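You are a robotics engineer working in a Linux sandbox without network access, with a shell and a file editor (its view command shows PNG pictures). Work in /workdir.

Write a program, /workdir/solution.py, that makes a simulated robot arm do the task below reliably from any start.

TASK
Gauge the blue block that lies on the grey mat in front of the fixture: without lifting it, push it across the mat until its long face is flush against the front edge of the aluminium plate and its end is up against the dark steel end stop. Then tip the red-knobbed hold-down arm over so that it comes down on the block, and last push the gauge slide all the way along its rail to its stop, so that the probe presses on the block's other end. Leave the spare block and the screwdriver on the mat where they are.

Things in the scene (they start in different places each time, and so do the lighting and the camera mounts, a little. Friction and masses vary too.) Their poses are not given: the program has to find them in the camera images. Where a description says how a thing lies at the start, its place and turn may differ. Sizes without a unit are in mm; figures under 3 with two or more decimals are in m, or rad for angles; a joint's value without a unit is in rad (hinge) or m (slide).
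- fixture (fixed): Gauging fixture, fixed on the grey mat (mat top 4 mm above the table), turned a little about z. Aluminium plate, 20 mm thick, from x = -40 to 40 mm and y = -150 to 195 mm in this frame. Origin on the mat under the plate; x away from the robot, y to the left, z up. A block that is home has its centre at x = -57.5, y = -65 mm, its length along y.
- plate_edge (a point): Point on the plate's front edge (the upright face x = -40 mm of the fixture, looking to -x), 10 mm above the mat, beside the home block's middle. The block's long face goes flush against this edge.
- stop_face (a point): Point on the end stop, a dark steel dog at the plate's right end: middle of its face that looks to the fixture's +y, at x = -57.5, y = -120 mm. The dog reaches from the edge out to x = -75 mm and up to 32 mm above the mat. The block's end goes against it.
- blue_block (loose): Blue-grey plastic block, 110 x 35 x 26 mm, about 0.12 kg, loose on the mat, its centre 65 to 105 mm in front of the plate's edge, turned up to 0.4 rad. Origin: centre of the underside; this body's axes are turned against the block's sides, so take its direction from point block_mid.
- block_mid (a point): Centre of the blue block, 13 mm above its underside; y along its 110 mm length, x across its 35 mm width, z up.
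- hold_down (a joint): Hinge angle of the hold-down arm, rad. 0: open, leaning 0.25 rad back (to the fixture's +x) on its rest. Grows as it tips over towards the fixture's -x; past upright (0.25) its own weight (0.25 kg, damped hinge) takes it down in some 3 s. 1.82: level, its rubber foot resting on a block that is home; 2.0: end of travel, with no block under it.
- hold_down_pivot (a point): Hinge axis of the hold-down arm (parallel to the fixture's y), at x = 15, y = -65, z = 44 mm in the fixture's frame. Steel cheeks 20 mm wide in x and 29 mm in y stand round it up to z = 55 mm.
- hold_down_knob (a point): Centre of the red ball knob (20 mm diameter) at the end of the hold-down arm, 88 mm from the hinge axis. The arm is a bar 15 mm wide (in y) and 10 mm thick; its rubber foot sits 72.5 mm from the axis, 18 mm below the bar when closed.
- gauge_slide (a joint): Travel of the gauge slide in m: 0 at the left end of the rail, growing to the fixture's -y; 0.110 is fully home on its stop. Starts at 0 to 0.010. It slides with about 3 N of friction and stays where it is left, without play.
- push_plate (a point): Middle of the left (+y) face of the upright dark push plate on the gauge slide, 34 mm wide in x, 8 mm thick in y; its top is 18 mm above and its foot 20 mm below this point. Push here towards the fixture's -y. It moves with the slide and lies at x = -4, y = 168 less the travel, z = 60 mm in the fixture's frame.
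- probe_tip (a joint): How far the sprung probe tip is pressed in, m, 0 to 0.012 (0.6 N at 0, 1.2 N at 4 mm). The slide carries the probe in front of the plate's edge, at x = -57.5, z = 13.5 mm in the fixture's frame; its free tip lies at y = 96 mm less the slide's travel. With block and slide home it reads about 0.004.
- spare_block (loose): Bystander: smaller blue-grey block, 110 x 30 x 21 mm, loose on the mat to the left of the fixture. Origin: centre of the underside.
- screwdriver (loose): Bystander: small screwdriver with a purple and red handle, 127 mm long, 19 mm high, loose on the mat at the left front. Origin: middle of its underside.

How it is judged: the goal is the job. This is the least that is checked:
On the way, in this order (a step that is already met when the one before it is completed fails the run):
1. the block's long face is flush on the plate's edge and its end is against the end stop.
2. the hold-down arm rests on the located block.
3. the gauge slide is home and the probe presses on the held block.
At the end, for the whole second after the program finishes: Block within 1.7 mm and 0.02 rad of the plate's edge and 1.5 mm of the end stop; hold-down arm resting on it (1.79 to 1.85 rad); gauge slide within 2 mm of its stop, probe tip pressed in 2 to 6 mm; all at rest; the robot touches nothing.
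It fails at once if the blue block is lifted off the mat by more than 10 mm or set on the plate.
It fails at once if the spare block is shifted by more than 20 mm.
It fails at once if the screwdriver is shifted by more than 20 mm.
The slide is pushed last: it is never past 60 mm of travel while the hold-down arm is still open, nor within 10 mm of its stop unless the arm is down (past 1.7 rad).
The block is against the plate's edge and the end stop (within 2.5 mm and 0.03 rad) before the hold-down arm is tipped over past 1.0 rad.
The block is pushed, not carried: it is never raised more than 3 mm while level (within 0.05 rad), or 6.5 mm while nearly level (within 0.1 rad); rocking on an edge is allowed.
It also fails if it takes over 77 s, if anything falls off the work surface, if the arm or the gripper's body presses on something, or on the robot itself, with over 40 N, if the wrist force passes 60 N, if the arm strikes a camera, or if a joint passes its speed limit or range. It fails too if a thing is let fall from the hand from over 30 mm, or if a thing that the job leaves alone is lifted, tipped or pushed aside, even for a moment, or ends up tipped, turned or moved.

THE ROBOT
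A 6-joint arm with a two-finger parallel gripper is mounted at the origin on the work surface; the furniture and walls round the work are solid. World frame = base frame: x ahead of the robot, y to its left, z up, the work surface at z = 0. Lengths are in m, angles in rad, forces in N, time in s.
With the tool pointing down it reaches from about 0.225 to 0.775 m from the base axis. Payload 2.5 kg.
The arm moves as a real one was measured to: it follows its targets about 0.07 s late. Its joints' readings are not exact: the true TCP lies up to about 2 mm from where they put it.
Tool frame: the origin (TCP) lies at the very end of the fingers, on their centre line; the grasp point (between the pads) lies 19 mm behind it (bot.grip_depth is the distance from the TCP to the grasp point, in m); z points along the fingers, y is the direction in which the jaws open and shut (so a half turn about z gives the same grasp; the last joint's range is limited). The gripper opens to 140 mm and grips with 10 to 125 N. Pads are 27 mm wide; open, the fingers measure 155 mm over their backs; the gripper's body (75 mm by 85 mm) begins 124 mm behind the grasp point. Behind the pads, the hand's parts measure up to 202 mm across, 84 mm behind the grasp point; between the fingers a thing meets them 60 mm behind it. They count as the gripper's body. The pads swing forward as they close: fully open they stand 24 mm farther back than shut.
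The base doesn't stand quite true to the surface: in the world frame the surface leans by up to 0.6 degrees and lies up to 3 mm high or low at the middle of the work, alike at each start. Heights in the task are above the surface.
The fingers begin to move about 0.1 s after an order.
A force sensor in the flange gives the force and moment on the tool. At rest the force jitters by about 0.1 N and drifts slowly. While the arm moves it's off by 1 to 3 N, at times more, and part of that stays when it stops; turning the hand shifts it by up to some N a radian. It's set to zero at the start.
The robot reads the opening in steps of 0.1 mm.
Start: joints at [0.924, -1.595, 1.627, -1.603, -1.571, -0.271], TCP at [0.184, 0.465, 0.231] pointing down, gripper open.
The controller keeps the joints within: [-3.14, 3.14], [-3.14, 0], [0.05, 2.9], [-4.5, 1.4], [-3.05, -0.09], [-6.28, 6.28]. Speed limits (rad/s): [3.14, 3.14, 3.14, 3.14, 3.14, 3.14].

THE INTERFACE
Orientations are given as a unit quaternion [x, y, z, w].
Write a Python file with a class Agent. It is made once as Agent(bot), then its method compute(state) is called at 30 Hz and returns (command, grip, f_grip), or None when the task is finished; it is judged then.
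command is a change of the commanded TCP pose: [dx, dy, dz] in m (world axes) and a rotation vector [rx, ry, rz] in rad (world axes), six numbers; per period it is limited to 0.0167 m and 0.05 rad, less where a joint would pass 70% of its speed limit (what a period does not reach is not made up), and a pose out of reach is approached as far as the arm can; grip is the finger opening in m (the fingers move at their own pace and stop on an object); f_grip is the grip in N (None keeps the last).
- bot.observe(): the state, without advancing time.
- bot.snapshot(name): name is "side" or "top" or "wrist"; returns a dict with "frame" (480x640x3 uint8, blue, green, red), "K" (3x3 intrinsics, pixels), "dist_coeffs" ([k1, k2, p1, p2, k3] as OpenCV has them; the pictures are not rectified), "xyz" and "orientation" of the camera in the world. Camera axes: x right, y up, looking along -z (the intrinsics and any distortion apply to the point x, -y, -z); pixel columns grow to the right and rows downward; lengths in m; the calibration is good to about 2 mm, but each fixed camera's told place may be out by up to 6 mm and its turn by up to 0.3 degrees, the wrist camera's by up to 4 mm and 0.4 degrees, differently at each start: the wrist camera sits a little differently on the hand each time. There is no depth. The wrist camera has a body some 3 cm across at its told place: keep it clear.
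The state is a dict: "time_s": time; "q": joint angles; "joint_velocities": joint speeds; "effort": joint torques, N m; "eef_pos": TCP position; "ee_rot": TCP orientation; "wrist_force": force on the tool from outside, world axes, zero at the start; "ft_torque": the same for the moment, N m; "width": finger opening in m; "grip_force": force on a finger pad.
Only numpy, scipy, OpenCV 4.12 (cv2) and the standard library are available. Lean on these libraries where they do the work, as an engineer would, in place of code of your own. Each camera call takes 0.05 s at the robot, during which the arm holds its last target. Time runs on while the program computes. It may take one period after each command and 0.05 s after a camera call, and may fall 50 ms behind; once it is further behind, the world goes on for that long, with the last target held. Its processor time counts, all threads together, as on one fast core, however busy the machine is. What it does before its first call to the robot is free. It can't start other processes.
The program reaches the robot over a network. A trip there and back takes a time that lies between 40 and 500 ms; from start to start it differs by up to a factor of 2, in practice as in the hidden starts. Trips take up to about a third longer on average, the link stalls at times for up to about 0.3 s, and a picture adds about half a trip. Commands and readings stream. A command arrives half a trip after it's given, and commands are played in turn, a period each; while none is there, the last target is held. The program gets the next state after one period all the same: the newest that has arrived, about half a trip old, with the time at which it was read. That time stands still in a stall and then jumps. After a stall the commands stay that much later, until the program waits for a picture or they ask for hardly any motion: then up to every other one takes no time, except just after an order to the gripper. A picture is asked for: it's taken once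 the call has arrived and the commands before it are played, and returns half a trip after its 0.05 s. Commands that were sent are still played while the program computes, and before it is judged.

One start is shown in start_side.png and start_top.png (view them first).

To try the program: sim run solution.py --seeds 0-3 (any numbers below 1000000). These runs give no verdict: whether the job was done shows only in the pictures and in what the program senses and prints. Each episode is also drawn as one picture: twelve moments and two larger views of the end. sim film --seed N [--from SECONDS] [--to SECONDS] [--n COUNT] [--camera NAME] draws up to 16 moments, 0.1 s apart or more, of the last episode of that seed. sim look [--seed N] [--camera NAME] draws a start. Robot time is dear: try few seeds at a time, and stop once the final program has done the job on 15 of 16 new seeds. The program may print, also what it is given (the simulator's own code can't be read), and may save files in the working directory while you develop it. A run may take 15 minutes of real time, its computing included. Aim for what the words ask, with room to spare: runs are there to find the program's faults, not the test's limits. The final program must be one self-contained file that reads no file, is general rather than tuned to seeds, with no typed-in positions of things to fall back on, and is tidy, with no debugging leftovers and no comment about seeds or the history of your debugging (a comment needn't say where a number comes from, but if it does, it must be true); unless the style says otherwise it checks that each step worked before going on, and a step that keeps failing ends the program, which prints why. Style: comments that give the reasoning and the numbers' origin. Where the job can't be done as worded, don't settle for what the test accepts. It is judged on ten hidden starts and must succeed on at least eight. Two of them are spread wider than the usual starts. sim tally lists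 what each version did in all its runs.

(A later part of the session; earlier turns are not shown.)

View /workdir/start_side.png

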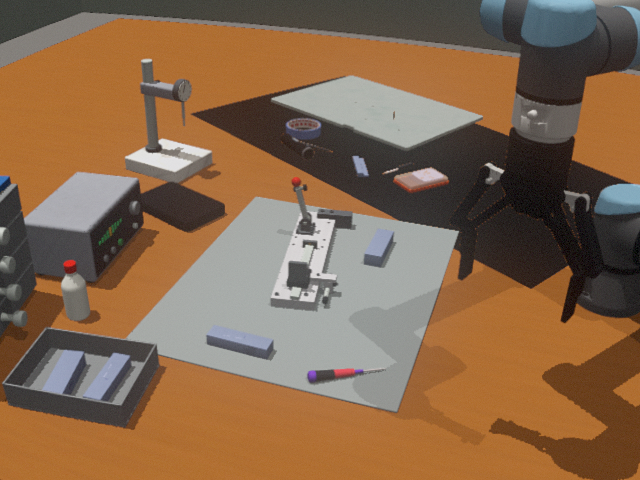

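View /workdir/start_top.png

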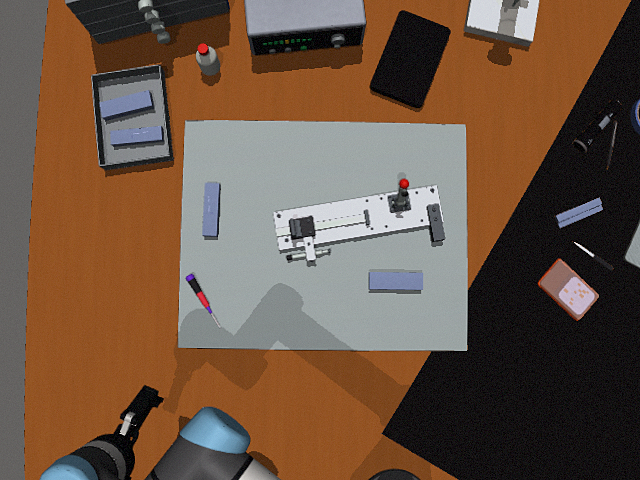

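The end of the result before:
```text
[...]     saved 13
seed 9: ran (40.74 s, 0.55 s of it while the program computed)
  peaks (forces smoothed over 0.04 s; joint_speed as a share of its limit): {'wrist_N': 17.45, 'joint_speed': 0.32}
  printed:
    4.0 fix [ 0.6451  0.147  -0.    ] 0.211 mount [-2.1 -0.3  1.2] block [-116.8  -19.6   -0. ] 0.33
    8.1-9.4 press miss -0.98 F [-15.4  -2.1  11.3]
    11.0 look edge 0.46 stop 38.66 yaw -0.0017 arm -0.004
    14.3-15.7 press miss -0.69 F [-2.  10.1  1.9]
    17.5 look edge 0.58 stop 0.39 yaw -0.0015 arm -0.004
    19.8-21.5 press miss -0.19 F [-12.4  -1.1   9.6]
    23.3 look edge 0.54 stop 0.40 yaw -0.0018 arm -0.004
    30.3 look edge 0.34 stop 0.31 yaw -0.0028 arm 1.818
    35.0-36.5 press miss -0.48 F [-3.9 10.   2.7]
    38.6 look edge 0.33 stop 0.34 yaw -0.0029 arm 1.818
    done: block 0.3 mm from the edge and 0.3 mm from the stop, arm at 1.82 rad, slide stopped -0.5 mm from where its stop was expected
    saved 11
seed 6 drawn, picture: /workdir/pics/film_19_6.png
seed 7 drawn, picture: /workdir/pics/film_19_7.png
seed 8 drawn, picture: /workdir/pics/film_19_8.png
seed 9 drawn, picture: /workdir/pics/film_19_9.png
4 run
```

```bash
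cd /workdir; sim film --seed 9 --from 24.5 --to 30 --n 12 --camera side; cp $(ls -t pics/*.png | head -1) dev/a.png
```

View /workdir/dev/a.png

View /workdir/pics/film_19_9.png

```bash
cd /workdir; cat solution.py; awk 'length>110' solution.py
```

```text
picture: /workdir/pics/part_0_9.png
```

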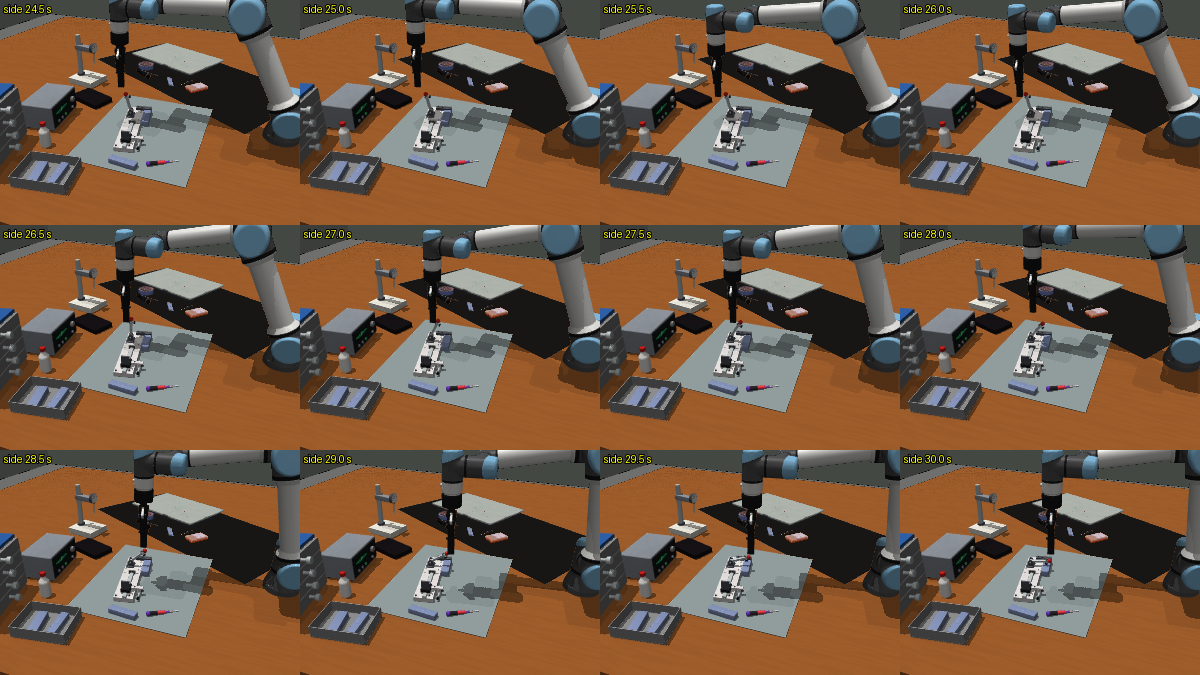

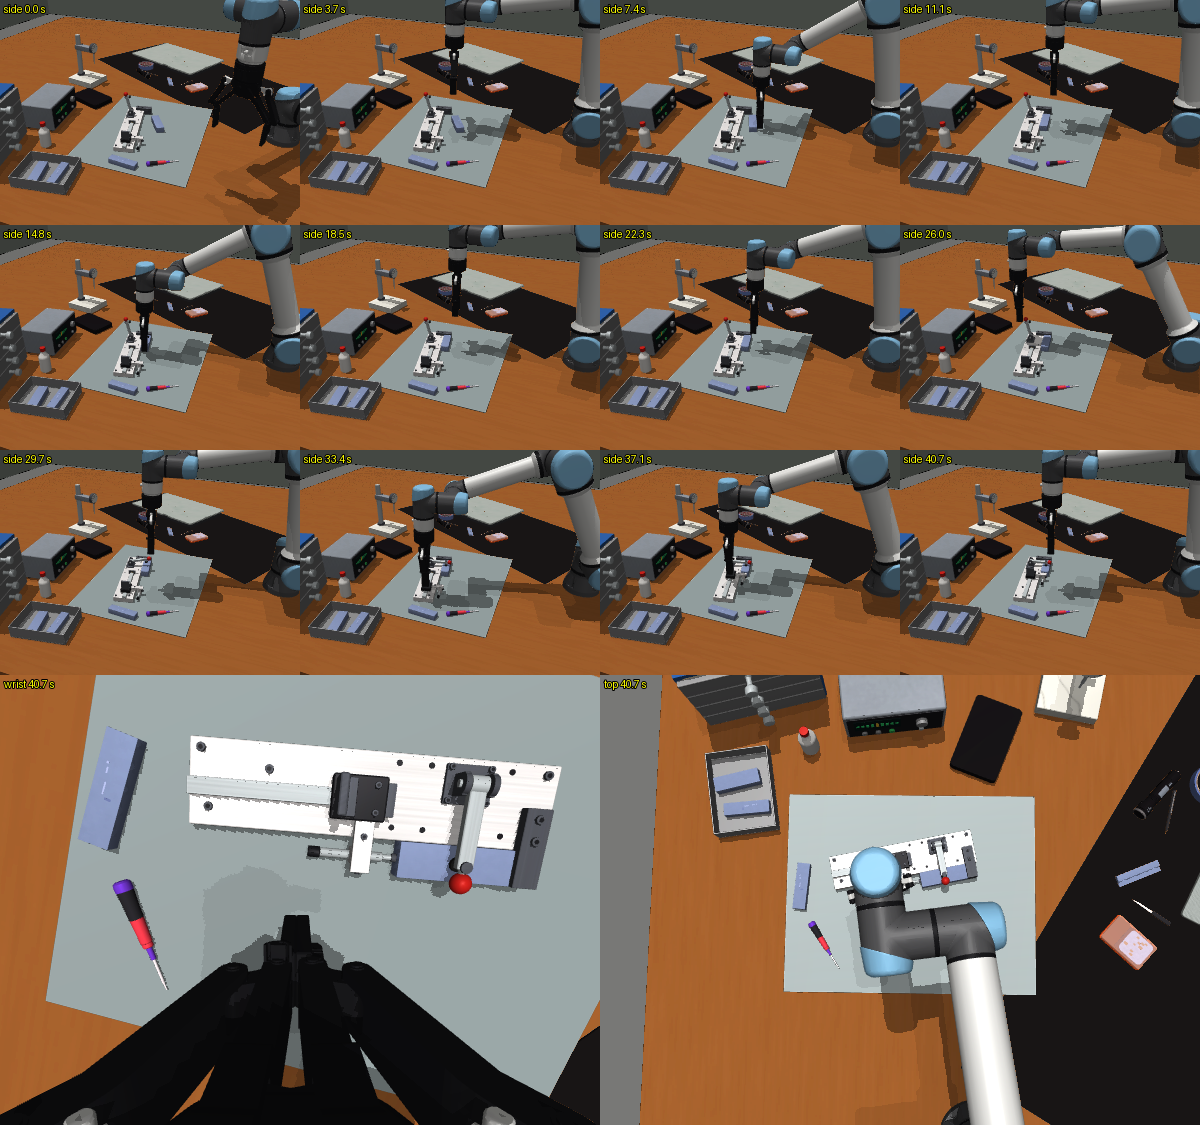

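```text
"""Gauge the blue block: push it home, tip the hold-down arm onto it, run the slide home.

The top camera finds the fixture roughly. The wrist camera, corrected on the robot's own
fingertips, then measures fixture, block and hold-down arm, and checks every step. The last
millimetres of each push against something solid are made by touch.

The hand points down throughout, with its jaws along the fixture's y and its camera on the
side away from the robot. Lengths are in m, and points in the fixture's frame unless said
otherwise. Sizes come from the task sheet unless a comment names another source.
"""
import cv2
import numpy as np
from scipy.ndimage import map_coordinates
from scipy.optimize import least_squares
from scipy.spatial.transform import Rotation

MM = 1e-3
RATE = 30.0
EX, EY, EZ = np.eye(3)

# Fixture and block.
MAT_TOP = 4 * MM                # above the table
PLATE_TOP = 20 * MM
EDGE_X = -40 * MM
STOP_Y = -120 * MM
HALF_WIDTH, HALF_LENGTH, BLOCK_TOP = 17.5 * MM, 55 * MM, 26 * MM
HOME_X, HOME_Y = EDGE_X - HALF_WIDTH, STOP_Y + HALF_LENGTH
PIVOT = np.array([15, -65, 44]) * MM
ARM_LENGTH, KNOB_RADIUS = 88 * MM, 10 * MM
ARM_UPRIGHT, ARM_DOWN = 0.25, 1.82
SLIDE_X, SLIDE_OPEN_Y, SLIDE_HOME_Y = -4 * MM, 168 * MM, 58 * MM    # face of the push plate
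PROBE_TIP_Y = 86 * MM           # the nearest to the block that it can start
# The six small holes in the plate, measured against its outline in wrist pictures.
HOLES = np.array([(x, y, 20) for x in (-28.1, 31.2) for y in (-105.2, -29.5, 0.7)]) * MM

# Hand.
PAD_HALF_WIDTH = 13.5 * MM
FINGER_THICKNESS = 7.5 * MM     # (155 mm over the backs - 140 mm opening) / 2
OPEN, OPEN_SETBACK = 140 * MM, 24 * MM
FORK = 70 * MM                  # opening for the long face: two contacts far apart steer the block
FORK_SETBACK = 4.5 * MM         # a 100 mm link that sets the pads back 24 mm at 140 gives this at 70
GRIP_FORCE = 60.0

# Motion.
TRAVEL_Z = 170 * MM             # 30 mm over the open arm's knob, the highest thing on the mat
PUSH_Z = 11 * MM                # fingertips: clear of the mat, below the block's middle
SLIDE_Z = 57 * MM               # fingertips: about the middle of the push plate
CLEARANCE = 12 * MM             # between a descending finger and the thing it is going to push
TRAVEL_SPEED, PUSH_SPEED = 0.30, 0.07   # peaks, m/s; a period allows 0.5
TURN_SPEED = 1.2                # peak, rad/s; a period allows 1.5
BLOCK_VIEW = np.array([-0.095, -0.025, TRAVEL_Z])   # camera right above the block's way home
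ARM_VIEW = np.array([-0.095, 0.085, TRAVEL_Z])      # oblique, so that the knob's height shows
VIEW_YAW = 0.08                 # edges that cross the pixel rows can be placed more finely

# Touch.
TOUCH_BAND = 4 * MM             # creep this last stretch: twice what the corrected camera can miss by
TOUCH_SPEED = 0.005
TOUCH_FORCE = 6.0               # N; far above the block's friction and the probe's 1.2 N spring
# How far the target may lead the hand. The arm was measured to give at about 13 N/mm in x and
# 6 N/mm in y, so each of these comes to some 15 N; the slide's also covers its own friction.
FACE_LEAD, END_LEAD, SLIDE_LEAD = 1.2 * MM, 2.2 * MM, 2.9 * MM
ALARM_FORCE = 40.0              # N; no planned contact comes near it

# Checks. A block that has just been pressed on reads gaps of 0.3 to 0.6 mm in the pictures.
SEATED = 1.1 * MM
STILL_SEATED = 1.5 * MM         # in the oblique view, which is less exact
ARM_TOLERANCE = 0.05            # rad; with no block under it the arm would sink 0.18 further
SLIDE_TOLERANCE = 2 * MM


class Failed(Exception):
    """A step cannot be completed; the message says why."""


# ---------------------------------------------------------------------------- geometry

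class Pose:
    """A frame, given by its origin and its rotation in the parent frame."""

    def __init__(self, origin, rotation):
        self.origin, self.rotation = np.array(origin, float), rotation

    @classmethod
    def level(cls, origin, yaw):
        return cls(origin, Rotation.from_rotvec(yaw * EZ))

    @property
    def yaw(self):
        x_axis = self.rotation.apply(EX)
        return np.arctan2(x_axis[1], x_axis[0])

    def __call__(self, points):
        return self.rotation.apply(points) + self.origin

    def __mul__(self, other):
        return Pose(self(other.origin), self.rotation * other.rotation)

    def inverse(self):
        back = self.rotation.inv()
        return Pose(-back.apply(self.origin), back)

    def nudged(self, step):
        """This pose shifted by step[:3] and turned by step[3:], both in its own axes."""
        return self * Pose(step[:3], Rotation.from_rotvec(step[3:]))


def knob_centre(angle):
    """Where the knob is at this hinge angle (or these angles)."""
    lean = np.asarray(angle)[..., None] - ARM_UPRIGHT
    return PIVOT + ARM_LENGTH * (np.cos(lean) * EZ - np.sin(lean) * EX)


def edge_gap(block):
    """Distance from the plate's edge of the worse end of the block's long face."""
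    corners = block(np.array([[HALF_WIDTH, HALF_LENGTH, 0], [HALF_WIDTH, -HALF_LENGTH, 0]]))
    return np.max(EDGE_X - corners[:, 0])


def stop_gap(block):
    """Distance of the block's right end from the end stop."""
    return block(-HALF_LENGTH * EY)[1] - STOP_Y


def describe(block):
    return f"block {edge_gap(block) / MM:.1f} mm from the edge and {stop_gap(block) / MM:.1f} mm from the stop"


# ------------------------------------------------------------------------------ vision

class View:
    """A picture with its camera model; the camera's pose is in OpenCV's axes."""

    def __init__(self, shot):
        self.colour = shot["frame"].astype(np.float32)
        self.grey = cv2.cvtColor(self.colour, cv2.COLOR_BGR2GRAY)
        self.K = np.asarray(shot["K"], float)
        self.distortion = np.asarray(shot["dist_coeffs"], float)
        flip = Rotation.from_rotvec(np.pi * EX)
        self.camera = Pose(shot["xyz"], Rotation.from_quat(shot["orientation"]) * flip)

    def project(self, points):
        """Pixels of world points, in an array of matching shape."""
        local = (points.reshape(-1, 3) - self.camera.origin) @ self.camera.rotation.as_matrix()
        pixels, _ = cv2.projectPoints(local, np.zeros(3), np.zeros(3), self.K, self.distortion)
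        return pixels.reshape(points.shape[:-1] + (2,))

    def plan(self, image, frame, xs, ys, z):
        """The image resampled on the plane at height z of a frame: rows xs, columns ys."""
        grid = np.stack(np.meshgrid(xs, ys, [z], indexing="ij"), -1).reshape(-1, 3)
        pixels = self.project(frame(grid)).reshape(len(xs), len(ys), 2).astype(np.float32)
        return cv2.remap(image, pixels, None, cv2.INTER_LINEAR, borderMode=cv2.BORDER_REPLICATE)


def outline(segments):
    """Points and outward normals along edges given as (from, to, outward, count), in mm."""
    points = np.vstack([np.linspace(a, b, n) for a, b, _, n in segments]) * MM
    normals = np.vstack([np.tile(outward, (n, 1)) for _, _, outward, n in segments])
    return points, normals


# The stretches of the plate's top edges that no other part of the fixture hides.
PLATE_OUTLINE = outline([
    ((40, -145, 20), (40, -100, 20), EX, 8), ((40, -30, 20), (40, 190, 20), EX, 24),
    ((-40, -110, 20), (-40, 10, 20), -EX, 18), ((-40, 60, 20), (-40, 110, 20), -EX, 8),
    ((-40, 170, 20), (-40, 190, 20), -EX, 5), ((8, -150, 20), (37, -150, 20), -EY, 10),
    ((27, 195, 20), (37, 195, 20), EY, 5), ((-37, 195, 20), (-30, 195, 20), EY, 5)])

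# The open fingertips in the tool frame: the edge on the camera's side, and the inner edge.
FINGER_OUTLINE = outline([
    segment for side in (1, -1) for segment in (
        ((13.5, side * 72, -24), (13.5, side * 75.5, -24), EX, 6),
        ((11, side * 70, -24), (-10, side * 70, -24), -side * EY, 8))])


def fit_outline(view, signal, model, pose, slack, windows, spots=None):
    """Move a pose until the model's edges lie where `signal` drops from inside to outside.

    slack: how far each of the six freedoms may have to move; twice that is the hard limit.
    windows: the search reach in pixels, one for each round.
    spots: optionally, a function of the pose that gives further (model points, pixels).
    Returns the pose and the share of the edge points that it explains within a pixel.
    """
    points, normals = model
    step = np.zeros(6)
    for reach in windows:
        current = pose.nudged(step * slack)
        pixels = view.project(current(points))
        across = view.project(current(points + MM * normals)) - pixels
        across /= np.linalg.norm(across, axis=1, keepdims=True)
        offsets = np.arange(-reach, reach + 0.1, 0.25)
        samples = pixels[:, None] + offsets[:, None] * across[:, None]

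        def level(shift):
            at = samples + shift * across[:, None]
            return map_coordinates(signal, [at[..., 1], at[..., 0]], order=1, mode="nearest")

        # The middle of the steepest drop's upper half is good to a fraction of a pixel.
        drop = level(-0.75) - level(0.75)
        steepest = offsets[drop.argmax(axis=1), None]
        weight = np.maximum(drop - 0.5 * drop.max(axis=1, keepdims=True), 1e-9)
        weight *= np.abs(offsets - steepest) <= 1.5
        found = pixels + across * (weight @ offsets / weight.sum(axis=1))[:, None]
        seen = drop.max(axis=1) > 4         # grey levels; less is noise
        spot_points, spot_pixels = spots(current) if spots else (np.empty((0, 3)), np.empty((0, 2)))
        everything = np.vstack([points, spot_points])

        def misses(trial):
            now = view.project(pose.nudged(trial * slack)(everything))
            edges = np.sum((now[:len(points)] - found) * across, axis=1) * seen
            # A spot is averaged over many pixels, so it counts for more than an edge point.
            return np.r_[edges, 2 * (now[len(points):] - spot_pixels).ravel(), 0.3 * trial]

        result = least_squares(misses, step, bounds=(-2, 2), loss="cauchy", f_scale=reach / 6, max_nfev=15)
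        step = result.x
    return pose.nudged(step * slack), np.mean(seen & (np.abs(result.fun[:len(points)]) < 1))


def match_fixture(view, frame, x_range, y_range, max_turn):
    """Rough fixture pose (3 mm, 0.03 rad) within ranges of a frame, by a light-and-dark sketch."""
    cell, half = 3 * MM, 75
    axis = np.arange(-half, half + 1) * cell / MM

    def box(x0, x1, y0, y1):
        return np.outer((axis >= x0) & (axis <= x1), (axis >= y0) & (axis <= y1))

    # Extents and grey levels are read off pictures: mat, plate, end stop, carriage, hinge.
    sketch = np.full((len(axis), len(axis)), 150, np.float32)
    for extent, grey in (((-40, 40, -150, 195), 200), ((-75, 0, -144, -120), 60),
                         ((-22, 15, 120, 168), 50), ((-2, 35, -85, -45), 80)):
        sketch[box(*extent)] = grey
    mask = box(-84, 63, -168, 213).astype(np.float32)

    xs, ys = (np.arange(low - half * cell, high + half * cell, cell) for low, high in (x_range, y_range))
    plan = view.plan(view.grey, frame, xs, ys, PLATE_TOP + 5 * MM)
    best_score, best = 0.0, None
    for turn in np.arange(-max_turn, max_turn + 0.01, 0.03):
        warp = cv2.getRotationMatrix2D((half, half), np.degrees(turn), 1)
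        turned, inside = (cv2.warpAffine(a, warp, a.shape, flags=cv2.INTER_NEAREST) for a in (sketch, mask))
        scores = cv2.matchTemplate(plan, turned, cv2.TM_CCOEFF_NORMED, mask=inside)
        _, score, _, (column, row) = cv2.minMaxLoc(np.nan_to_num(scores, posinf=0, neginf=0))
        if score > best_score:
            best_score, best = score, Pose.level((xs[row + half], ys[column + half], 0), turn)
    if best_score < 0.45:                   # true matches scored about 0.7
        raise Failed(f"the fixture is not in the picture (best match {best_score:.2f})")
    return frame * best


def find_holes(view, fixture):
    """Those of the plate's holes that show as dark dots near where this pose puts them."""
    darkness = cv2.morphologyEx(view.grey, cv2.MORPH_BLACKHAT, np.ones((11, 11), np.uint8))
    dark = darkness > 0.45 * (view.grey + darkness)
    _, _, stats, centres = cv2.connectedComponentsWithStats(dark.astype(np.uint8))
    width, height, area = stats[:, 2:].T
    centres = centres[(area >= 12) & (width <= 9) & (height <= 9)]      # a hole is 6 pixels across
    distance = np.linalg.norm(view.project(fixture(HOLES))[:, None] - centres, axis=2)
    holes, dots = np.nonzero(distance < 5)
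    return HOLES[holes], centres[dots]


def locate_fixture(view, guess, tilt=0.0):
    """Exact fixture pose in a wrist picture, from the plate's outline and holes.

    So narrow a plate shows its tilt poorly, so by default the guess's tilt is kept.
    """
    slack = np.array([10 * MM, 10 * MM, 10 * MM, tilt, tilt, 0.05])
    fixture, share = fit_outline(view, view.grey, PLATE_OUTLINE, guess, slack, (8, 4, 2.5),
                                 lambda pose: find_holes(view, pose))
    holes = len(find_holes(view, fixture)[0])
    if share < 0.4 or holes < 3:
        raise Failed(f"the plate is not recognised ({share:.0%} of its outline, {holes} holes)")
    return fixture


def locate_block(view, fixture):
    """Pose of the blue block in the fixture's frame."""
    blue, green, _ = cv2.split(view.colour)
    # The ratio of the colours survives shadows. Near the plate the plan is mostly mat, so
    # the median there takes out the tint of the light. The block measured about 20 % bluer.
    xs, ys = np.arange(-220, -25) * MM, np.arange(-160, 130) * MM
    ratio = cv2.GaussianBlur(blue, (0, 0), 1) / (cv2.GaussianBlur(green, (0, 0), 1) + 5)
    plan = view.plan(ratio, fixture, xs, ys, BLOCK_TOP)
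    mask = (plan > 1.10 * np.median(plan[xs > -110 * MM])).astype(np.uint8)
    mask = cv2.morphologyEx(mask, cv2.MORPH_OPEN, np.ones((7, 7), np.uint8))
    mask = cv2.morphologyEx(mask, cv2.MORPH_CLOSE, np.ones((25, 25), np.uint8))   # bridges the arm
    contours, _ = cv2.findContours(mask, cv2.RETR_EXTERNAL, cv2.CHAIN_APPROX_SIMPLE)
    if not contours:
        raise Failed("there is nothing blue in front of the plate")
    corners = cv2.boxPoints(cv2.minAreaRect(max(contours, key=cv2.contourArea)))[:, ::-1] * MM
    along = max(np.diff(corners[:3], axis=0), key=np.linalg.norm)
    guess = Pose.level(np.r_[corners.mean(axis=0) + (xs[0], ys[0]), 0], np.arctan(-along[0] / along[1]))

    # Only top edges whose side face is turned away from the camera are clean outlines.
    eye = (fixture * guess).inverse()(view.camera.origin) / MM
    edges = [((s * 17.5, -50, 26), (s * 17.5, 50, 26), s * EX, 30) for s in (1, -1) if s * eye[0] < 17.5]
    edges += [((-14, s * 55, 26), (14, s * 55, 26), s * EY, 14) for s in (1, -1) if s * eye[1] < 55]
    slack = np.array([10 * MM, 10 * MM, 0, 0, 0, 0.1])
    block, share = fit_outline(view, blue - green, outline(edges), fixture * guess, slack, (7, 3, 2.5))
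    if share < 0.5:
        raise Failed(f"the blue block is not recognised ({share:.0%} of its outline)")
    return fixture.inverse() * block
< truncated lines 301-329 >
...are < 0.7:
        raise Failed(f"the fingertips are not recognised ({share:.0%} of their outline)")
    return seen.inverse() * view.camera


# ------------------------------------------------------------------------------- robot

class Agent:
    """The job is written as generators that yield one command for each period."""

    def __init__(self, bot):
        self.bot = bot
        self.state = bot.observe()
        tool = Pose(self.state["eef_pos"], Rotation.from_quat(self.state["ee_rot"]))
        self.target, self.target_yaw = tool.origin, tool.yaw    # as commanded, world frame
        self.opening = OPEN
        self.fixture = None         # level frame for the hand's moves, corrected by touch
        self.sighted = None         # the fixture as the wrist camera last saw it
        self.mount = Pose.level(np.zeros(3), 0)     # from the wrist camera's told pose to its true one
        self.free_force = self.state["wrist_force"]
        self.pushing = np.zeros(3)  # direction of the push in progress
        self.script = self.run()

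    def compute(self, state):
        self.state = state
        command = next(self.script, None)
        return None if command is None else (command, self.opening, GRIP_FORCE)

    # ---- the job

    def run(self):
        try:
            block = yield from self.survey()
            yield from self.seat_block(block)
            yield from self.lower_arm()
            miss = yield from self.run_slide()
            yield from self.move(ARM_VIEW, VIEW_YAW)
            block, angle = yield from self.look(self.sight_block_and_arm)
            self.require_held(block, angle)
            print(f"done: {describe(block)}, arm at {angle:.2f} rad, "
                  f"slide stopped {miss / MM:+.1f} mm from where its stop was expected")
        except Failed as reason:
            print(f"stopped: {reason}")
            yield from self.give_up()

    def survey(self):
        """Find the fixture, calibrate the wrist camera and return the block's pose."""
        mat = Pose.level(MAT_TOP * EZ, 0)
        # Anywhere that the arm can work in front of it, turned by up to 0.6 rad.
        self.fixture = match_fixture(View(self.bot.snapshot("top")), mat, (0.35, 0.8), (-0.25, 0.4), 0.6)
        # Done here because the fingers stand against bare table; near the fixture, the black
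        # cloth can be behind them.
        self.mount = yield from self.look(self.calibrate)
        yield from self.move(BLOCK_VIEW, VIEW_YAW)
        block = yield from self.look(self.first_sight)
        self.fixture = Pose.level(self.sighted.origin, self.sighted.yaw)
        return block

    def seat_block(self, block):
        """Push the block onto the edge and along it to the stop, looking after every push.

        Sliding along the edge can ease it off a little, so the long face is pressed last.
        """
        flush = False
        for _ in range(6):
            yield from self.push_end(block) if flush else self.push_face(block)
            yield from self.move(BLOCK_VIEW, VIEW_YAW)
            block = yield from self.look(self.sight_block)
            flush = not flush and edge_gap(block) <= SEATED
            if flush and stop_gap(block) <= SEATED:
                return
        raise Failed(f"the block does not go home: {describe(block)}")

    def push_face(self, block):
        """Steer the block square and onto the plate's edge with the two spread fingers."""
        start, turn = block.origin, block.yaw
        run = HOME_X - start[0]
        # Aim 12 mm short of the end stop so as not to catch its corner, but keep the course
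        # within 0.45 rad of the face's normal, where the pads' friction still holds the block.
        course = np.clip(np.arctan2(HOME_Y + 12 * MM - start[1], run), max(turn, 0) - 0.45, min(turn, 0) + 0.45)
        end_y = max(start[1] + run * np.tan(course), HOME_Y + 8 * MM)
        if run < 2 * TOUCH_BAND:            # already beside the stop: straight in
            end_y = start[1]
        hand = np.array([-HALF_WIDTH - PAD_HALF_WIDTH, 0, PUSH_Z - FORK_SETBACK])    # block's frame
        contact = np.array([HOME_X, end_y, 0]) + hand

        self.opening = FORK
        yield from self.descend(block(hand - CLEARANCE * EX), EX, turn)
        if run >= 2 * TOUCH_BAND:
            yield from self.move(block(hand), turn, PUSH_SPEED)
            # The block is square after 70 % of the way, before a corner can meet the plate.
            shift = np.array([run - TOUCH_BAND, end_y - start[1], 0])

            def path(u):
                yaw = turn * max(0.0, 1 - u / 0.7)
                return Pose.level(start + u * shift, yaw)(hand), yaw

            yield from self.follow(path, 1.5 * np.linalg.norm(shift) / PUSH_SPEED + abs(turn))
        else:
            yield from self.move(contact - TOUCH_BAND * EX, 0, PUSH_SPEED)
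        miss = yield from self.press(contact, EX, FACE_LEAD)
        yield from self.withdraw()
        self.correct(miss, EX)

    def push_end(self, block):
        """Push the block along the edge onto the end stop with the back of the shut fingers."""
        end = block(HALF_LENGTH * EY)[1]
        room = PROBE_TIP_Y - end - 2 * FINGER_THICKNESS
        if room < 8 * MM:
            raise Failed("there is no room for the fingers between the block and the probe")
        x = HOME_X - 1 * MM                 # the pads pass the plate's edge by 5 mm
        contact = np.array([x, HOME_Y + HALF_LENGTH + FINGER_THICKNESS, PUSH_Z])
        self.opening = 0.0
        yield from self.descend([x, end + FINGER_THICKNESS + min(CLEARANCE, room / 2), PUSH_Z], -EY)
        yield from self.move(contact + TOUCH_BAND * EY, 0, PUSH_SPEED)
        miss = yield from self.press(contact, -EY, END_LEAD)
        yield from self.withdraw()
        self.correct(miss, -EY)

    def lower_arm(self):
        """Push the knob from behind to well past upright, and see the arm sink onto the block."""
        self.opening = 0.0
        angle = 0.0
        for _ in range(4):
            if angle < 2 * ARM_UPRIGHT:
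                # With the tips 10 mm below the open knob's centre, the flat of the fingers
                # stays on the ball up to 0.75 rad; from there its weight does the rest.
                behind = (KNOB_RADIUS + PAD_HALF_WIDTH) * EX
                start, end = knob_centre(0.0) + behind + CLEARANCE * EX, knob_centre(0.75) + behind
                start[2] = end[2] = start[2] - 10 * MM
                yield from self.descend(start, -EX)
                yield from self.move(end, 0, PUSH_SPEED)
                yield from self.withdraw()
                yield from self.move(ARM_VIEW, VIEW_YAW)
            yield from self.wait(1.6)       # what is left of its slow fall
            block, angle = yield from self.look(self.sight_block_and_arm)
            if abs(angle - ARM_DOWN) <= ARM_TOLERANCE:
                self.require_held(block, angle)
                return
        raise Failed(f"the hold-down arm does not come to rest on the block (at {angle:.2f} rad)")

    def run_slide(self):
        """Push the slide until it is felt to stop where its rail ends; return the difference.

        The frame was last corrected by the same fingers on the end stop, so the place is well known.
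        """
        contact = np.array([SLIDE_X, SLIDE_HOME_Y + FINGER_THICKNESS, SLIDE_Z])
        start = [SLIDE_X, SLIDE_OPEN_Y + FINGER_THICKNESS + CLEARANCE, SLIDE_Z]
        # This is the farthest point of the job, and the arm reaches further when it is low:
        # with the knob down, 30 mm over the push plate is enough.
        yield from self.descend(start, -EY, height=108 * MM)
        yield from self.move(contact + TOUCH_BAND * EY, 0, PUSH_SPEED)
        miss = yield from self.press(contact, -EY, SLIDE_LEAD)
        yield from self.withdraw()
        if miss < -SLIDE_TOLERANCE:
            raise Failed(f"the slide jams {-miss / MM:.1f} mm before its stop")
        return miss

    def give_up(self):
        """Let go of the work, so that the robot ends up touching nothing."""
        self.free_force = None
        if self.fixture is not None:
            yield from self.withdraw()

    # ---- looking

    def look(self, measure):
        """Measure something in a wrist picture; a picture that fails is taken again."""
        for tries_left in (2, 1, 0):
            yield from self.settle()
            yield from self.wait(0.1)
            view = View(self.bot.snapshot("wrist"))
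            view.camera = view.camera * self.mount
            try:
                return measure(view)
            except Failed:
                if not tries_left:
                    raise
            # A step to the side changes the shadows, the glare and what is behind the fingers.
            yield from self.move(self.here() + 20 * MM * (EX + EY), self.yaw_here())

    def calibrate(self, view):
        tool = Pose(self.target, Rotation.from_euler("xz", (np.pi, self.target_yaw)))
        return view.camera.inverse() * tool * camera_on_hand(view, tool)

    def first_sight(self, view):
        """Block pose, after finding the plate near where the top camera put it."""
        near = (-30 * MM, 30 * MM)          # the top camera is out by 14 mm at most
        guess = match_fixture(view, self.fixture, near, near, 0.06)
        self.sighted = locate_fixture(view, guess, tilt=0.008)  # table 0.6 + camera 0.4 degrees at most
        return locate_block(view, self.sighted)

    def sight_block(self, view):
        """Block pose relative to the plate in the same picture, so that camera errors cancel."""
        self.sighted = locate_fixture(view, self.sighted)
        return locate_block(view, self.sighted)

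    def sight_block_and_arm(self, view):
        block = self.sight_block(view)
        return block, arm_angle(view, self.sighted)

    @staticmethod
    def require_held(block, angle):
        gap = max(edge_gap(block), stop_gap(block))
        if gap > STILL_SEATED or abs(angle - ARM_DOWN) > ARM_TOLERANCE:
            raise Failed(f"the block is not held at home ({describe(block)}, arm at {angle:.2f} rad)")

    # ---- moving

    def here(self):
        """The commanded TCP position."""
        return self.fixture.inverse()(self.target)

    def yaw_here(self):
        """The commanded turn of the hand against the fixture."""
        return self.target_yaw - self.fixture.yaw

    def command(self, point, yaw):
        """The command that takes the target to this point and yaw."""
        if self.free_force is not None:
            force = np.linalg.norm(self.state["wrist_force"] - self.free_force)
            if force > ALARM_FORCE:
                raise Failed(f"the hand ran into something ({force:.0f} N)")
        target, target_yaw = self.fixture(point), self.fixture.yaw + yaw
        change = np.r_[target - self.target, 0, 0, target_yaw - self.target_yaw]
        self.target, self.target_yaw = target, target_yaw
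        return change

    def wait(self, seconds):
        for _ in range(round(seconds * RATE)):
            yield np.zeros(6)

    def follow(self, path, seconds):
        """Run along path(0..1) with a smooth start and stop; the peak is 1.5 times the mean speed."""
        for u in np.linspace(0, 1, int(seconds * RATE) + 2)[1:]:
            yield self.command(*path(u * u * (3 - 2 * u)))

    def move(self, point, yaw=0.0, speed=TRAVEL_SPEED):
        start, start_yaw = self.here(), self.yaw_here()
        shift, turn = point - start, yaw - start_yaw
        distance = np.linalg.norm(shift)
        # The last term keeps the acceleration of short moves under 1.5 m/s^2.
        seconds = max(1.5 * distance / speed, 1.5 * abs(turn) / TURN_SPEED, np.sqrt(6 * distance / 1.5))
        yield from self.follow(lambda u: (start + u * shift, start_yaw + u * turn), seconds)

    def settle(self):
        """Wait until the readings show the hand at rest at its target, the fingers at their opening.

        The slide's friction alone holds the hand back by 0.6 mm, hence the loose tolerance.
        """
        for _ in range(int(4 * RATE)):
            if (np.linalg.norm(self.state["eef_pos"] - self.target) < 2 * MM
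                    and np.abs(self.state["joint_velocities"]).max() < 0.015
                    and abs(self.state["width"] - self.opening) < 2 * MM):
                return
            yield np.zeros(6)
        raise Failed("the hand does not reach its target")

    def descend(self, point, pushing, yaw=0.0, height=TRAVEL_Z):
        """Go over a point and down to it, ready for a push in the given direction."""
        yield from self.move(np.r_[point[:2], height], yaw)
        yield from self.settle()
        yield from self.move(point, yaw)
        yield from self.settle()
        self.free_force, self.pushing = self.state["wrist_force"], pushing

    def withdraw(self):
        """Back off before rising: pads that still press on the block would roll it over."""
        yaw = self.yaw_here()
        yield from self.move(self.here() - 7 * MM * self.pushing, yaw, PUSH_SPEED)
        self.pushing = np.zeros(3)
        yield from self.move(np.r_[self.here()[:2], TRAVEL_Z], yaw)

    def press(self, contact, direction, lead):
        """Creep on until the resistance is firm; return how far past `contact` that was.

        Readings can be most of a second older than the command that answers them, so a speed
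        limit alone would not bound the force. The target is instead never put more than
        `lead` beyond the last position that was read together with a low force.
        """
        # The sensor's zero shifts by several N with every move, so it is taken afresh here.
        yield from self.settle()
        yield from self.wait(0.1)
        zero = self.state["wrist_force"]
        world_direction = self.fixture.rotation.apply(direction)
        depth = (self.here() - contact) @ direction
        firm = 0
        for _ in range(int(10 * RATE)):
            reached = (self.state["eef_pos"] - self.fixture(contact)) @ world_direction
            resistance = (zero - self.state["wrist_force"]) @ world_direction
            firm = firm + 1 if resistance > TOUCH_FORCE else 0
            if firm >= 5:                   # it lasts, so it is not a jolt
                return reached
            if reached > 2 * TOUCH_BAND:
                break
            if not firm:
                depth = max(depth, min(depth + TOUCH_SPEED / RATE, reached + lead))
            yield self.command(contact + depth * direction, 0)
        raise Failed("the push meets no firm stop")

    def correct(self, miss, direction):
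        """Shift the working frame to where the fixture was felt to be."""
        self.fixture = self.fixture * Pose.level(miss * direction, 0)
    return f"block {edge_gap(block) / MM:.1f} mm from the edge and {stop_gap(block) / MM:.1f} mm from the stop"
        course = np.clip(np.arctan2(HOME_Y + 12 * MM - start[1], run), max(turn, 0) - 0.45, min(turn, 0) + 0.45)
```

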